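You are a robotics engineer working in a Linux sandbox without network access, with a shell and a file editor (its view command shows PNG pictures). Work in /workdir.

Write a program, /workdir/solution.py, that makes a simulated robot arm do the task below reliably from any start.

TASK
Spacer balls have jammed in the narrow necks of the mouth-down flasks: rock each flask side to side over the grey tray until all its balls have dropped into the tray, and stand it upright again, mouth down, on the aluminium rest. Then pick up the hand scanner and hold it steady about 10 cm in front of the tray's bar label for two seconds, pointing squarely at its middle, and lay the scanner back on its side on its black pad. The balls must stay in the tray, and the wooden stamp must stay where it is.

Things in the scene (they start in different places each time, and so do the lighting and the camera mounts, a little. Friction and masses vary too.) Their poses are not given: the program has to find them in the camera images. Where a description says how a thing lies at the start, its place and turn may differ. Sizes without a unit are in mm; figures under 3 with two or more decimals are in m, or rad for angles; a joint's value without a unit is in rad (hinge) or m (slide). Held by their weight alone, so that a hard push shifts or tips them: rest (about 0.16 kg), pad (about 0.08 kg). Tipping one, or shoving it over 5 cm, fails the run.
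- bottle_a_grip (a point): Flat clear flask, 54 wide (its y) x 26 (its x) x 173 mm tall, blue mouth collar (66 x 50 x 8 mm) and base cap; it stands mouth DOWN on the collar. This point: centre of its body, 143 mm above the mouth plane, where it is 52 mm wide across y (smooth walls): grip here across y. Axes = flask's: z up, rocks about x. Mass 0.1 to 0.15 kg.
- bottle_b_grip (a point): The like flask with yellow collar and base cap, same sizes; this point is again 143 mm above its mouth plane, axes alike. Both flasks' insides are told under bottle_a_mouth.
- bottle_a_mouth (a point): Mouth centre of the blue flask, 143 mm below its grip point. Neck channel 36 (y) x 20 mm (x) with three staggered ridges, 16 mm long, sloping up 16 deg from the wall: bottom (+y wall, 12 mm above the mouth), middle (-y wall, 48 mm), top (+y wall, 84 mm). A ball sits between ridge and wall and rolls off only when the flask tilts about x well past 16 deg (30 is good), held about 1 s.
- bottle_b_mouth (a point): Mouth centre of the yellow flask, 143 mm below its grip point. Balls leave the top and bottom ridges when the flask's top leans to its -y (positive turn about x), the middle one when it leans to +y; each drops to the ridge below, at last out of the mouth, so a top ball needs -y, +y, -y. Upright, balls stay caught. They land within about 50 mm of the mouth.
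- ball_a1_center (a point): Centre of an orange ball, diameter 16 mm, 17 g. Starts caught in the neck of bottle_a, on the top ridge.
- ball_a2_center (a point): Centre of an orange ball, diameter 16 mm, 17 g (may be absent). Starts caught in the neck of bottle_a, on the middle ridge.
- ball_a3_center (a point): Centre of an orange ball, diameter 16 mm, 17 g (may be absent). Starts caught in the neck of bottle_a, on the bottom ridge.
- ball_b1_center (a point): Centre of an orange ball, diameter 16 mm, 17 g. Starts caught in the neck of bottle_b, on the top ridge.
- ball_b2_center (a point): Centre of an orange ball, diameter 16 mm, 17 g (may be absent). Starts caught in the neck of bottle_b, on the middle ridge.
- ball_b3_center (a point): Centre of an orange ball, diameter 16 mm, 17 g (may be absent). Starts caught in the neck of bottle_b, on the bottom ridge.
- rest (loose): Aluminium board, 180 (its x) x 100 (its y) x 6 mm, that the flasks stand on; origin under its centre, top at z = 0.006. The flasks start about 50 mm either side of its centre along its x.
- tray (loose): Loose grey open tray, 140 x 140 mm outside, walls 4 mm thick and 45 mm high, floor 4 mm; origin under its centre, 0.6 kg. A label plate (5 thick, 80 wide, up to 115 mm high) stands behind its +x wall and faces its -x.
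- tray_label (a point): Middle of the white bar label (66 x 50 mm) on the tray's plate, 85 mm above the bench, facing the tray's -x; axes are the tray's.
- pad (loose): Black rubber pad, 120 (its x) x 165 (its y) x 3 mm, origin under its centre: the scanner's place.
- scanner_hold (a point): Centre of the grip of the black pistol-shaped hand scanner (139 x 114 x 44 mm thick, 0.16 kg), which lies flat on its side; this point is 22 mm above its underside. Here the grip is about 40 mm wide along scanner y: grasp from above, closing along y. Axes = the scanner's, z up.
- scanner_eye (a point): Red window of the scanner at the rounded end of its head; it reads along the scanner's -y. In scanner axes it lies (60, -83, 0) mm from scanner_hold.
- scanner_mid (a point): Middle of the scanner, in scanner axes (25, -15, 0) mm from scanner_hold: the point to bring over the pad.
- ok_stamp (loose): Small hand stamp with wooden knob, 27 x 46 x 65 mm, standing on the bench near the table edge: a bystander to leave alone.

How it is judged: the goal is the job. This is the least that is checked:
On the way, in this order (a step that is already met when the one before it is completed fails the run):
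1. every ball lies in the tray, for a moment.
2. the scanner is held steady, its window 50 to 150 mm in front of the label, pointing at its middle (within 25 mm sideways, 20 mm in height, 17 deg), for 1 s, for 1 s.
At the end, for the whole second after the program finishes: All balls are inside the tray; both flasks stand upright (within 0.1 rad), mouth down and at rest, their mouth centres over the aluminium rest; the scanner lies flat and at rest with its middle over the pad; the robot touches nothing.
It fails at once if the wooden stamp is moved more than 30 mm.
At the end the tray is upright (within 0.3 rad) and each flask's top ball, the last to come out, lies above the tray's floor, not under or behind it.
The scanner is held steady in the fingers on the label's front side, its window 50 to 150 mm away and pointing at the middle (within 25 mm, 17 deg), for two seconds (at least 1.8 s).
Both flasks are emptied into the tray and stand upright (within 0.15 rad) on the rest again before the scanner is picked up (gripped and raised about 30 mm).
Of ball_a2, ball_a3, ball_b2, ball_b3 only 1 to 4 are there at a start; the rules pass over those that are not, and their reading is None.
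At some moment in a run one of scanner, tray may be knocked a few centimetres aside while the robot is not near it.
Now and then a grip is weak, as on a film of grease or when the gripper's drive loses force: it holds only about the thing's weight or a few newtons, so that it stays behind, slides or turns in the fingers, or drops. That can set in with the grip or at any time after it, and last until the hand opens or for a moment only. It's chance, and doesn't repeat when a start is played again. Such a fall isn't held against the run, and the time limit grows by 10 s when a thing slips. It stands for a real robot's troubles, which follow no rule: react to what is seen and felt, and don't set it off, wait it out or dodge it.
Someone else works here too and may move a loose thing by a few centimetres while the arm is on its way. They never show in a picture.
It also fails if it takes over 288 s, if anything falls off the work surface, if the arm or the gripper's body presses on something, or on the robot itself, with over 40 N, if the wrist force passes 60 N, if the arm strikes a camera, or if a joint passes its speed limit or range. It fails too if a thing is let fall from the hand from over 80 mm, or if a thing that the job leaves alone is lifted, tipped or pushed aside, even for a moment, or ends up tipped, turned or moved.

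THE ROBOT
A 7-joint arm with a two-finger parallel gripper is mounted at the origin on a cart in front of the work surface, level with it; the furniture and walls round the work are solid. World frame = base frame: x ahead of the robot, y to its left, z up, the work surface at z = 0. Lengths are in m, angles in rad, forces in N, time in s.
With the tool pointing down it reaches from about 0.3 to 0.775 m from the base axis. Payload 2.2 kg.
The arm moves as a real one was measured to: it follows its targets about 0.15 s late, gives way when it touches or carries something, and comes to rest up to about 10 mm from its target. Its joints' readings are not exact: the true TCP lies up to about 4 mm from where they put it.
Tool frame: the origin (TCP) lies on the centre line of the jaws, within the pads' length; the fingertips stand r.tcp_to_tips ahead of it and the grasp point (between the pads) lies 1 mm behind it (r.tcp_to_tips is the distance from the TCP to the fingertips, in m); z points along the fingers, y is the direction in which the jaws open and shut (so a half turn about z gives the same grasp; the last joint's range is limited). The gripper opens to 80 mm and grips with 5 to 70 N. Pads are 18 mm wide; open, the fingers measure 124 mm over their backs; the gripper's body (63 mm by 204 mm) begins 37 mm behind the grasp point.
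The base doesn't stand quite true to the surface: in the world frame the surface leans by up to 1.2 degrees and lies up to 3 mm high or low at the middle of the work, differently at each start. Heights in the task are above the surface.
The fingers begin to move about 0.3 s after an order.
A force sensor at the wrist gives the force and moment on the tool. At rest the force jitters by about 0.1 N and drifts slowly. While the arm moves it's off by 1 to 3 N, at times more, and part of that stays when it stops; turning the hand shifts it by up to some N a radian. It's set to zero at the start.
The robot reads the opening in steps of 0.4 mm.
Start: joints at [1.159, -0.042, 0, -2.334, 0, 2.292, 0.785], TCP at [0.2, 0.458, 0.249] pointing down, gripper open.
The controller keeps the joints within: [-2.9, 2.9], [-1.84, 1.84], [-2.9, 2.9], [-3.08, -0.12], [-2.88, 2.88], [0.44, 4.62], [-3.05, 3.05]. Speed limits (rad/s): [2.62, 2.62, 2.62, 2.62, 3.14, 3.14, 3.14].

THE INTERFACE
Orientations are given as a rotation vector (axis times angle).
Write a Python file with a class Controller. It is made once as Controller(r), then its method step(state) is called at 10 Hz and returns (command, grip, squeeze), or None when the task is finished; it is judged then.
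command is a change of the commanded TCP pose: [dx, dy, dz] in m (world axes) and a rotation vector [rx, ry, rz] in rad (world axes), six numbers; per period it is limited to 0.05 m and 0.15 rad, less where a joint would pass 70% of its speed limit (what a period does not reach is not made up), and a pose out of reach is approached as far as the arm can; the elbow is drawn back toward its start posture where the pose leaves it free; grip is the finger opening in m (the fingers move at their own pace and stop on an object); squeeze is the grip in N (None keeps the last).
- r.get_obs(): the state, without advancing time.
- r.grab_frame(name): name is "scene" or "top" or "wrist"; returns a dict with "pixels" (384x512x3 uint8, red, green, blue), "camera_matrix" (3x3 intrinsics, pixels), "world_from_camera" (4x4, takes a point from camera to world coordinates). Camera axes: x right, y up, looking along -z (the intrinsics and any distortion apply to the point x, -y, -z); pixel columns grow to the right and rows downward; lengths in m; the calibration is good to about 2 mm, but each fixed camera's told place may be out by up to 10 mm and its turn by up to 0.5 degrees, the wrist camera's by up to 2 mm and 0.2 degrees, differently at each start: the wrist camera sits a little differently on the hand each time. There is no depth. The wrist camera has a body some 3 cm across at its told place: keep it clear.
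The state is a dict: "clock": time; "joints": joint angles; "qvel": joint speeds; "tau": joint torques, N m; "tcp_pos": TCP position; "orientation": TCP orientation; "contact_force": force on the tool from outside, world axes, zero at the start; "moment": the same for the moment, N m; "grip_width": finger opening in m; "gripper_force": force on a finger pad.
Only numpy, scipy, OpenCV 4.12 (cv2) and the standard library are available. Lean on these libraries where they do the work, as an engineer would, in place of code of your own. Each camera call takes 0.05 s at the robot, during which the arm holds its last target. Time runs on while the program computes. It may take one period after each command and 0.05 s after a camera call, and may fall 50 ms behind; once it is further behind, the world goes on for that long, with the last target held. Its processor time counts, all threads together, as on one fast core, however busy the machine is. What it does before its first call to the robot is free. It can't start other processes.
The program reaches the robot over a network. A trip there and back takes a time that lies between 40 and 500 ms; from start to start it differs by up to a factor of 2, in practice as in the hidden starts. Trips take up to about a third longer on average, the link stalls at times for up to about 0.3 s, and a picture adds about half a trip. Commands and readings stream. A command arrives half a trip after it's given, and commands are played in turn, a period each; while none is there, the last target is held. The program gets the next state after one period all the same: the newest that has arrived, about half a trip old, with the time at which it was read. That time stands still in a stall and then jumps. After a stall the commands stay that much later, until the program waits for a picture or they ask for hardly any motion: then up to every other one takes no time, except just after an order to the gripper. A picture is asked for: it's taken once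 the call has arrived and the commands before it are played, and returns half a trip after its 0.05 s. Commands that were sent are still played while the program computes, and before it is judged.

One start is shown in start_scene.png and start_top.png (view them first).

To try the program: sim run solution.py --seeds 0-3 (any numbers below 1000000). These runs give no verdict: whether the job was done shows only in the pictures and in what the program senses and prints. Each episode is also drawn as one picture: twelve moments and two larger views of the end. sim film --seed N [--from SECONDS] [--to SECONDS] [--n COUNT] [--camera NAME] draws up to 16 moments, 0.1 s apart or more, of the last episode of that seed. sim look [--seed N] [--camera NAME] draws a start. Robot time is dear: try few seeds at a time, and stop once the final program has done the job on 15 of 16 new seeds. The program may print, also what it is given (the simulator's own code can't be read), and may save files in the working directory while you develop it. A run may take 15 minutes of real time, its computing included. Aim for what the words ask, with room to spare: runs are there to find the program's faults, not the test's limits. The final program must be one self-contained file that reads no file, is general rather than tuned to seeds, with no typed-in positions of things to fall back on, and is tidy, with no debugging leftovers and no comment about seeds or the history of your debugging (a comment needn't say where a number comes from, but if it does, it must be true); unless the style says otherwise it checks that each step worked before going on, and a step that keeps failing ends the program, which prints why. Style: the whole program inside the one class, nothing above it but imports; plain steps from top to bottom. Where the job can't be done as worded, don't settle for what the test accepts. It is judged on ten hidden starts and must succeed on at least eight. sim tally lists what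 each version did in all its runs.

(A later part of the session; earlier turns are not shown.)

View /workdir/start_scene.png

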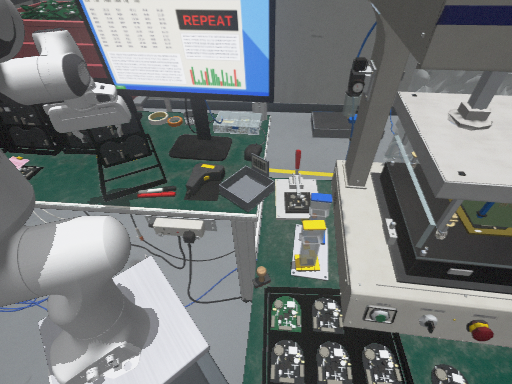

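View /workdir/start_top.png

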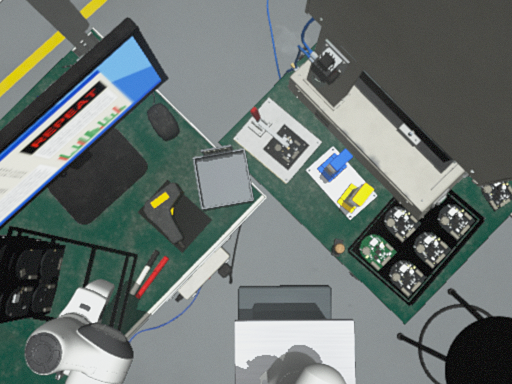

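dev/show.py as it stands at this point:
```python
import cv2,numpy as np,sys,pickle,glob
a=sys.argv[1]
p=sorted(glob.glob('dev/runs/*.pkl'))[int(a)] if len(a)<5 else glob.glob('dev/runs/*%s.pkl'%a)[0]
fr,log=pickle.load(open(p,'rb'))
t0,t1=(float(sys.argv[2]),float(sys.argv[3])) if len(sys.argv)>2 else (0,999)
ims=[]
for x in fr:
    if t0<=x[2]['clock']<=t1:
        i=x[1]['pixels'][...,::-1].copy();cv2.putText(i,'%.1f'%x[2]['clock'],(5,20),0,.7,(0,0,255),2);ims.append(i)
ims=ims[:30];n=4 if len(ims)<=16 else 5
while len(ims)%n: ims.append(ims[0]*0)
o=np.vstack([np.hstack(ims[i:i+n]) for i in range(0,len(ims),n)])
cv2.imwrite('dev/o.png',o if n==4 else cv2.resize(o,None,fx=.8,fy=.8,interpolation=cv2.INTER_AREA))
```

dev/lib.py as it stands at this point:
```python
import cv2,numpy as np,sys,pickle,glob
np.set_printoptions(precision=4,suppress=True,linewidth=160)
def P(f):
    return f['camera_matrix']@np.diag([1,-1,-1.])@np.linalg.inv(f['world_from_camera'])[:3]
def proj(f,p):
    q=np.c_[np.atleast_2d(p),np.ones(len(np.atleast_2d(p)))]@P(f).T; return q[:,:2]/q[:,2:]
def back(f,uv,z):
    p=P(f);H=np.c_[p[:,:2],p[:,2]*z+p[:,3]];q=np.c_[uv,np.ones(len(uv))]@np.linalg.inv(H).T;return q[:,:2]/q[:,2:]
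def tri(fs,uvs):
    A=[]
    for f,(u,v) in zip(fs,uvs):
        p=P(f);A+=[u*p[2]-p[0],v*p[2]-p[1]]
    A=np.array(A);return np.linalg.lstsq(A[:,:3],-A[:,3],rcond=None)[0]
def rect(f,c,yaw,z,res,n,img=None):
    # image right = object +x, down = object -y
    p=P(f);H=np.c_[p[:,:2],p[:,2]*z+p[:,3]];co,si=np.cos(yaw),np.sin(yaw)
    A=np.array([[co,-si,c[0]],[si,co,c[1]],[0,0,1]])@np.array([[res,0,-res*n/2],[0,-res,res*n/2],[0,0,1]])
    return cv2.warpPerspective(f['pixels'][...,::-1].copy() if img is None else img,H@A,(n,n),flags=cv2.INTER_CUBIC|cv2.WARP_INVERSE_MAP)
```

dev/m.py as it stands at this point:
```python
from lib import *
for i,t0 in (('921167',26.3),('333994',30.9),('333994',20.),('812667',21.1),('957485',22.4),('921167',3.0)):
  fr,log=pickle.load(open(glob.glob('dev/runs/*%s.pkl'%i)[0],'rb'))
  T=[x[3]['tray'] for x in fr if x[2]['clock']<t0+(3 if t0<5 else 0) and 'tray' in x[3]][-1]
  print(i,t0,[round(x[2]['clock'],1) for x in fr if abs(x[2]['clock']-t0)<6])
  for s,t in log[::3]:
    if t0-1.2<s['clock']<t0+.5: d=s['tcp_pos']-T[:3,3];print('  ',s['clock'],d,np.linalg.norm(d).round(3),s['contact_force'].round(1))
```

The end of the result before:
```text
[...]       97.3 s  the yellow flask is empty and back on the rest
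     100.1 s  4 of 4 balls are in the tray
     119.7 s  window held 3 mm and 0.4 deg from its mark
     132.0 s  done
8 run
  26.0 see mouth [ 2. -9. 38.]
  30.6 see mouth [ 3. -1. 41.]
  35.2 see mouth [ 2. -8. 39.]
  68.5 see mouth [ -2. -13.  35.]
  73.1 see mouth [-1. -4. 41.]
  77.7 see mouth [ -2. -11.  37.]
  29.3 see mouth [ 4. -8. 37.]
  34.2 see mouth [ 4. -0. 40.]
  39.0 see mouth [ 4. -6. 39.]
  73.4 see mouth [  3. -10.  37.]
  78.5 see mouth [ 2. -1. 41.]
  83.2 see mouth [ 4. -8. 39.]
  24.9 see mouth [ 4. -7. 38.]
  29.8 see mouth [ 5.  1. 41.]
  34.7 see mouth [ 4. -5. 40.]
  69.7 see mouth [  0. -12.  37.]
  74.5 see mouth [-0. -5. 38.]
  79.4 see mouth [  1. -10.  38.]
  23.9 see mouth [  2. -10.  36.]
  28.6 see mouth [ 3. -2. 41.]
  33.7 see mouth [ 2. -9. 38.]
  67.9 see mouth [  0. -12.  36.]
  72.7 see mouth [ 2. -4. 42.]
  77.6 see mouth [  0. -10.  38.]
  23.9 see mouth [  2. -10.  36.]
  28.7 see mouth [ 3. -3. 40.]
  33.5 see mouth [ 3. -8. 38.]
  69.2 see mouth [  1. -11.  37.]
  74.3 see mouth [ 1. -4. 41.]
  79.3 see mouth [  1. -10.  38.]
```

```bash
cd /workdir; head -3 dev/runs/*020180.txt; head -40 dev/runs/*542542.txt; awk '$1>88 && $1<100' dev/runs/*542542.txt; awk '$1>98 && $1<124' dev/runs/*645708.txt; python3 dev/show.py 542542 14 30; cp dev/o.png dev/o2.png; python3 dev/show.py 542542 86 100; cp dev/o.png dev/o3.png; cat > dev/m.py <<'E'
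from lib import *
fr,log=pickle.load(open(glob.glob('dev/runs/*020180.pkl')[0],'rb'))
cv2.imwrite('dev/o.png',cv2.resize(fr[1][1]['pixels'][80:280,100:400,::-1],None,fx=4,fy=4,interpolation=cv2.INTER_CUBIC));print(fr[2][3]['tray'])
fr,log=pickle.load(open(glob.glob('dev/runs/*645708.pkl')[0],'rb'))
for s,t in log:
    if 105<s['clock']<110: print(s['clock'],s['tcp_pos'],s['contact_force'].round(1),s['moment'].round(2),round(s['grip_width'],4),round(s['gripper_force'],1))
E
python3 dev/m.py
```

View /workdir/dev/o.png

View /workdir/dev/o2.png

View /workdir/dev/o3.png

```text
   0.0 see tray t [571.8 209.9  -0. ] [-0.   0.  35.4] 0.61 0.09
   0.0 setback: cannot see the tray
   0.0 see tray t [570.9 210.1  -0. ] [-0.   0.  34.8] 0.61 0.11
   0.0 see tray t [555.7 224.4   0. ] [-0.   0.  32.9] 0.72 0.56
   3.7 see tray w [560.4 211.6  -0. ] [-0.2 -0.1 32.1] 0.66 0.92
   5.9 see tray t [555.7 224.5  -0. ] [-0.   0.  32.9] 0.69 0.49
   7.0 see yellow w [527.8 -77.2 148.1] [-0.7  0.1 39.4] 1.53 0.73
   8.4 see yellow w [527.9 -77.3 148.5] [-0.7  0.2 39.6] 1.56 0.71
   8.4 err [  2.9  -0.9   0.6   0.1 -18.8 -14.8]
  10.4 err [ 0.8  0.5 -1.9  7.6 -0.8  0.6]
  11.3 trimmed [ 0.6 -0.1 -1.5  1.6  0.2  3.6]
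  13.7 hold yellow [ 0.  -2.3 -0. ] [-0.   0.4  0. ] 0.69 0.83 w 0.0518 f 39.9
  15.1 hold yellow [-0.  -2.5 -0. ] [-0.   0.4 -0. ] 0.72 0.85 w 0.0518 f 39.9
  15.1 see orange 2
  15.1 see tray t [560.4 211.7  -0. ] [-0.   0.  33.1] 0.73 0.53
  17.4 hold yellow [ 0.  -2.4 -0. ] [-0.   0.4  0.1] 0.72 0.88 w 0.0518 f 39.9
  17.4 see tray w [ 5.606e+02  2.113e+02 -1.000e-01] [-0.2 -0.  32.6] 0.53 0.75
  19.3 hold yellow [ 0.  -2.3 -0. ] [-0.   0.4  0.1] 0.69 0.59 w 0.0518 f 39.9
  19.3 see tray w [ 5.610e+02  2.114e+02 -1.000e-01] [-0.1 -0.2 32.4] 0.58 0.86
  20.5 hold yellow [ 0.  -2.3 -0. ] [-0.   0.4  0.1] 0.71 0.62 w 0.0518 f 39.9
  20.5 see tray w [ 5.781e+02  2.221e+02 -1.000e-01] [-0.  -0.  32.4] 0.58 0.63
  22.4 hold yellow [ 0.  -2.3 -0. ] [-0.   0.4  0.1] 0.68 0.60 w 0.0518 f 39.9
  22.4 see tray w [ 5.454e+02  2.015e+02 -1.000e-01] [-0.  -0.  32.4] 0.49 0.62
  23.7 hold yellow [ 0.  -2.3 -0. ] [-0.   0.4  0.1] 0.70 0.60 w 0.0518 f 39.9
  23.7 see tray w [ 5.608e+02  2.114e+02 -1.000e-01] [-0.1 -0.1 32.4] 0.54 0.80
  25.0 hold yellow [ 0.  -2.3 -0. ] [-0.   0.4  0.1] 0.70 0.64 w 0.0518 f 39.9
  25.0 see tray w [ 5.768e+02  2.214e+02 -1.000e-01] [-0.  -0.  32.4] 0.59 0.66
  25.7 setback: cannot bring the flask over the tray
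  26.6 hold yellow [-0.  -2.5 -0. ] [-0.   0.4  0.1] 0.70 0.80 w 0.0518 f 39.9
  27.7 err [ 1.8  2.5  1.9  9.   8.1 26.4]
  28.6 err [-1.   1.4 -1.1  5.7 14.3 -1.7]
  29.4 trimmed [-0.7 -0.3  0.6 -1.6  9.8 -0.6]
  29.4 hold yellow [-0.  -2.3 -0. ] [-0.   0.4  0.1] 0.72 0.83 w 0.0518 f 39.9
  31.3 touch -0.0002
  34.3 see yellow w [585.4 205.4 146.1] [-1.3  0.1 32.3] 1.53 0.87
  35.8 see yellow w [585.5 205.3 145.1] [-1.2  0.2 32.1] 1.53 0.81
  35.8 err [ -2.4  -0.4   0.4   2.4 -14.2  -3.4]
  37.9 trimmed [ 0.6  0.  -1.5 -2.8 -1.2 -5.9]
  40.3 hold yellow [ 0.  -3.6 -0. ] [-0.   1.7 -0. ] 0.68 0.74 w 0.0518 f 39.9
  41.8 hold yellow [-0.  -3.2 -0. ] [-0.   0.1 -0.1] 0.67 0.63 w 0.0518 f 39.9
  41.8 see orange 2
  43.6 hold yellow [ 0.  -3.1 -0. ] [-0.   0.1 -0.3] 0.68 0.81 w 0.0518 f 39.9
  43.6 see tray w [ 5.300e+02  2.413e+02 -1.000e-01] [-0.1 -0.3 33.9] 0.32 0.65
  89.1 see yellow w [575.3 244.2 144.5] [-0.6 -0.  33.8] 1.32 0.60
  90.7 see yellow w [575.3 244.  143. ] [-0.6 -0.7 33.3] 1.29 0.61
  90.7 err [  0.8  -1.8  -1.5 -15.8  -1.5  -6.8]
  92.8 err [  0.9  -0.2  -1.7 -10.6  -4.4 -11.7]
  93.6 trimmed [ 0.4  0.8 -0.7 -4.  -1.9  1.1]
  96.0 hold yellow [-0.  -1.9  0. ] [-0.   2.6 -0.1] 0.32 0.17 w 0.0518 f 40.0
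  96.0 setback: cannot see the yellow in the fingers
  97.7 hold yellow [-0.  -1.8 -0. ] [-0.   0.1 -0.1] 0.77 0.56 w 0.0518 f 40.0
  98.8 err [-0.8  3.   2.4  2.7 -1.6  2.8]
  99.6 err [ 0.1 -0.2  2.1  1.2  1.3 -1. ]
  98.5 see tray w [543.1 193.8  -3.6] [-0.2 -0.3 18.1] 0.80 0.89
  98.5 5 of 5 balls are in the tray
  98.5 see rest t [ 508.8 -145.8   -4.7] [-0.   0.  37.9] 0.95 0.90
  98.5 see blue t [ 471.7 -173.3  146.4] [-0.1  0.2 39.7] 1.68 0.83
  98.5 see yellow t [ 548.  -107.6  145. ] [-0.1  0.1 40.9] 1.71 0.81
  98.5 see scanner t [418.2 357.1  25. ] [-0.   0.  37.2] 0.87 0.94
  98.5 the scanner is 12 mm and 8 deg from where it was last seen
 101.3 see scanner w [419.6 359.8  21.7] [ 0.   0.  36.6] 1.07 1.00
 101.3 see pad w [433.1 331.5  -3.4] [ 0.   0.1 40.3] 0.45 0.68
 103.3 see scanner w [419.6 359.9  19.6] [ 0.   0.  36.5] 1.01 1.00
 103.3 err [ -1.    4.2   0.3   0.9   1.5 -13.9]
 105.5 err [ 0.9  2.4 -3.2  7.7  9.2 -8.1]
 106.6 trimmed [-0.   0.7 -0.5  3.   3.5 10.7]
 109.3 hold scanner [11.7  0.6 -0.5] [0.1 1.3 0.3] 1.00 0.99 w 0.0412 f 39.7
 109.3 setback: the scanner has slipped 12 mm and 1 deg
 111.5 hold scanner [11.7  0.5 -0.4] [-0.   1.1  0.3] 1.00 0.99 w 0.0408 f 69.5
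 113.6 err [ 1.6 -1.4  1.8  5.4  0.3 21.4]
 114.6 trimmed [-0.9  0.3  1.3  3.8  1.5  0.1]
 114.6 hold scanner [11.7  0.6 -0.5] [0.  1.  0.3] 1.00 0.99 w 0.0408 f 69.5
 116.7 touch -0.0024
 121.0 see scanner w [402.8 324.5  22.2] [ 0.   0.  39.8] 1.09 1.00
 121.0 see pad w [431.5 329.8  -3.4] [ 0.1 -0.2 40.5] 0.41 0.53
 123.0 see scanner w [402.8 324.4  19.7] [ 0.   0.  39.8] 0.97 1.00
 123.0 err [ -4.9   1.3   1.1   1.8   3.4 -12.4]
[[ 0.8192 -0.5736  0.      0.573 ]
 [ 0.5736  0.8192  0.      0.21  ]
 [ 0.      0.      1.      0.    ]
 [ 0.      0.      0.      1.    ]]
105.05 [0.4163 0.3556 0.0499] [-1.   0.   0.2] [0.02 0.01 0.  ] 0.0801 0.0
105.15 [0.4164 0.3557 0.0418] [-0.8 -0.6  0.7] [ 0.03  0.   -0.  ] 0.0801 0.0
105.25 [0.4166 0.3559 0.0346] [0.  0.3 0.3] [ 0.03 -0.01  0.  ] 0.0801 0.0
105.3333 [0.4169 0.3561 0.0295] [-1.1  0.1  0.1] [0.03 0.   0.  ] 0.0801 0.0
105.4167 [0.4172 0.3564 0.0257] [-0.3  0.9  0.7] [ 0.03 -0.    0.  ] 0.0801 0.0
105.525 [0.4177 0.3567 0.023 ] [-0.7  0.1 -0.2] [0.04 0.01 0.  ] 0.0801 0.0
106.075 [0.4186 0.3576 0.0228] [-0.5  0.1  0.6] [0.03 0.01 0.01] 0.0801 0.0
106.175 [0.4186 0.3576 0.0228] [-0.6 -0.   0.4] [0.02 0.   0.01] 0.0801 0.0
106.2583 [0.4186 0.3576 0.0228] [-0.6 -0.1  0.6] [ 0.02 -0.    0.01] 0.0801 0.0
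106.375 [0.4187 0.3576 0.0228] [-0.9 -0.2  0.4] [0.03 0.   0.01] 0.0801 0.0
106.475 [0.419  0.3579 0.0225] [-1.1  0.   0.1] [0.02 0.01 0.  ] 0.0801 0.0
106.5833 [0.4195 0.3584 0.0214] [-0.9  0.1  0.2] [ 0.02 -0.01  0.01] 0.0801 0.0
107.1 [0.4195 0.3596 0.0203] [-0.4  0.1  0.7] [ 0.01 -0.   -0.01] 0.0801 0.0
107.1917 [0.4195 0.3596 0.0203] [-0.6  0.   0.3] [ 0.02 -0.01  0.  ] 0.0801 0.0
107.25 [0.4195 0.3596 0.0203] [-0.5 -0.1  0.3] [ 0.02 -0.01  0.01] 0.0801 0.0
107.3417 [0.4195 0.3596 0.0203] [-0.5 -0.1  0.1] [ 0.02 -0.01  0.01] 0.0801 0.0
107.4917 [0.4194 0.3597 0.0203] [-0.5  0.1  0.5] [ 0.01 -0.    0.01] 0.0801 0.0
107.6 [0.4193 0.3599 0.0203] [-0.3 -0.1  0.3] [ 0.02 -0.01  0.  ] 0.0752 0.0
107.6667 [0.4192 0.36   0.0203] [-0.5 -0.4  0.3] [ 0.02 -0.01  0.  ] 0.0692 0.0
107.7917 [0.4191 0.36   0.0203] [-0.6 -0.1  0.3] [ 0.02 -0.01  0.  ] 0.0567 0.0
107.875 [0.4191 0.36   0.0203] [ 0.1 -0.9  0.5] [-0.2  -0.2  -0.02] 0.0484 0.8
107.975 [0.4192 0.36   0.0202] [-0.5 -0.1  0.1] [ 0.04 -0.05  0.02] 0.0446 39.0
108.025 [0.4192 0.36   0.0202] [-0.6 -0.   0.1] [ 0.04 -0.03  0.02] 0.0446 39.0
108.1667 [0.4193 0.3602 0.0199] [-0.8  0.1  0.6] [-0.04 -0.02 -0.  ] 0.0412 39.7
108.2833 [0.4193 0.3602 0.0198] [-1.  -0.1  0.8] [-0.07  0.01 -0.01] 0.0412 39.7
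108.4 [0.4193 0.3602 0.0197] [-0.9 -0.3  1. ] [-0.04 -0.03  0.01] 0.0412 39.7
108.475 [0.4193 0.3603 0.0198] [-0.9  0.   0.3] [-0.03 -0.02  0.  ] 0.0412 39.7
108.5917 [0.4194 0.3604 0.0199] [-1.1 -0.4 -0.1] [-0.09  0.07 -0.03] 0.0412 39.7
108.7 [0.4198 0.3608 0.0202] [-1.   0.  -0.5] [-0.06  0.07 -0.02] 0.0412 39.7
108.8 [0.4208 0.3617 0.021 ] [-0.6 -0.4 -1.1] [-0.01  0.07 -0.  ] 0.0412 39.7
108.8917 [0.4221 0.3628 0.0223] [-1.1 -0.  -1.3] [-0.01  0.06  0.01] 0.0412 39.7
108.9917 [0.4234 0.3639 0.025 ] [ 0.1  0.3 -1.4] [-0.01  0.07  0.01] 0.0412 39.7
109.075 [0.4247 0.365  0.0281] [ 0.4  0.4 -2. ] [-0.02  0.08  0.  ] 0.0412 39.7
109.1917 [0.4262 0.3663 0.0317] [-0.3 -0.4 -0.8] [-0.02  0.07  0.01] 0.0412 39.7
109.2917 [0.4266 0.3667 0.0328] [-0.5 -0.1 -0.9] [-0.02  0.08  0.01] 0.0412 39.7
109.8667 [0.4261 0.3662 0.0324] [-0.8  0.  -1.6] [-0.04  0.09  0.01] 0.0412 39.7
109.9417 [0.4261 0.3662 0.0324] [-0.8 -0.1 -1.6] [-0.03  0.09 -0.  ] 0.0412 39.7
```

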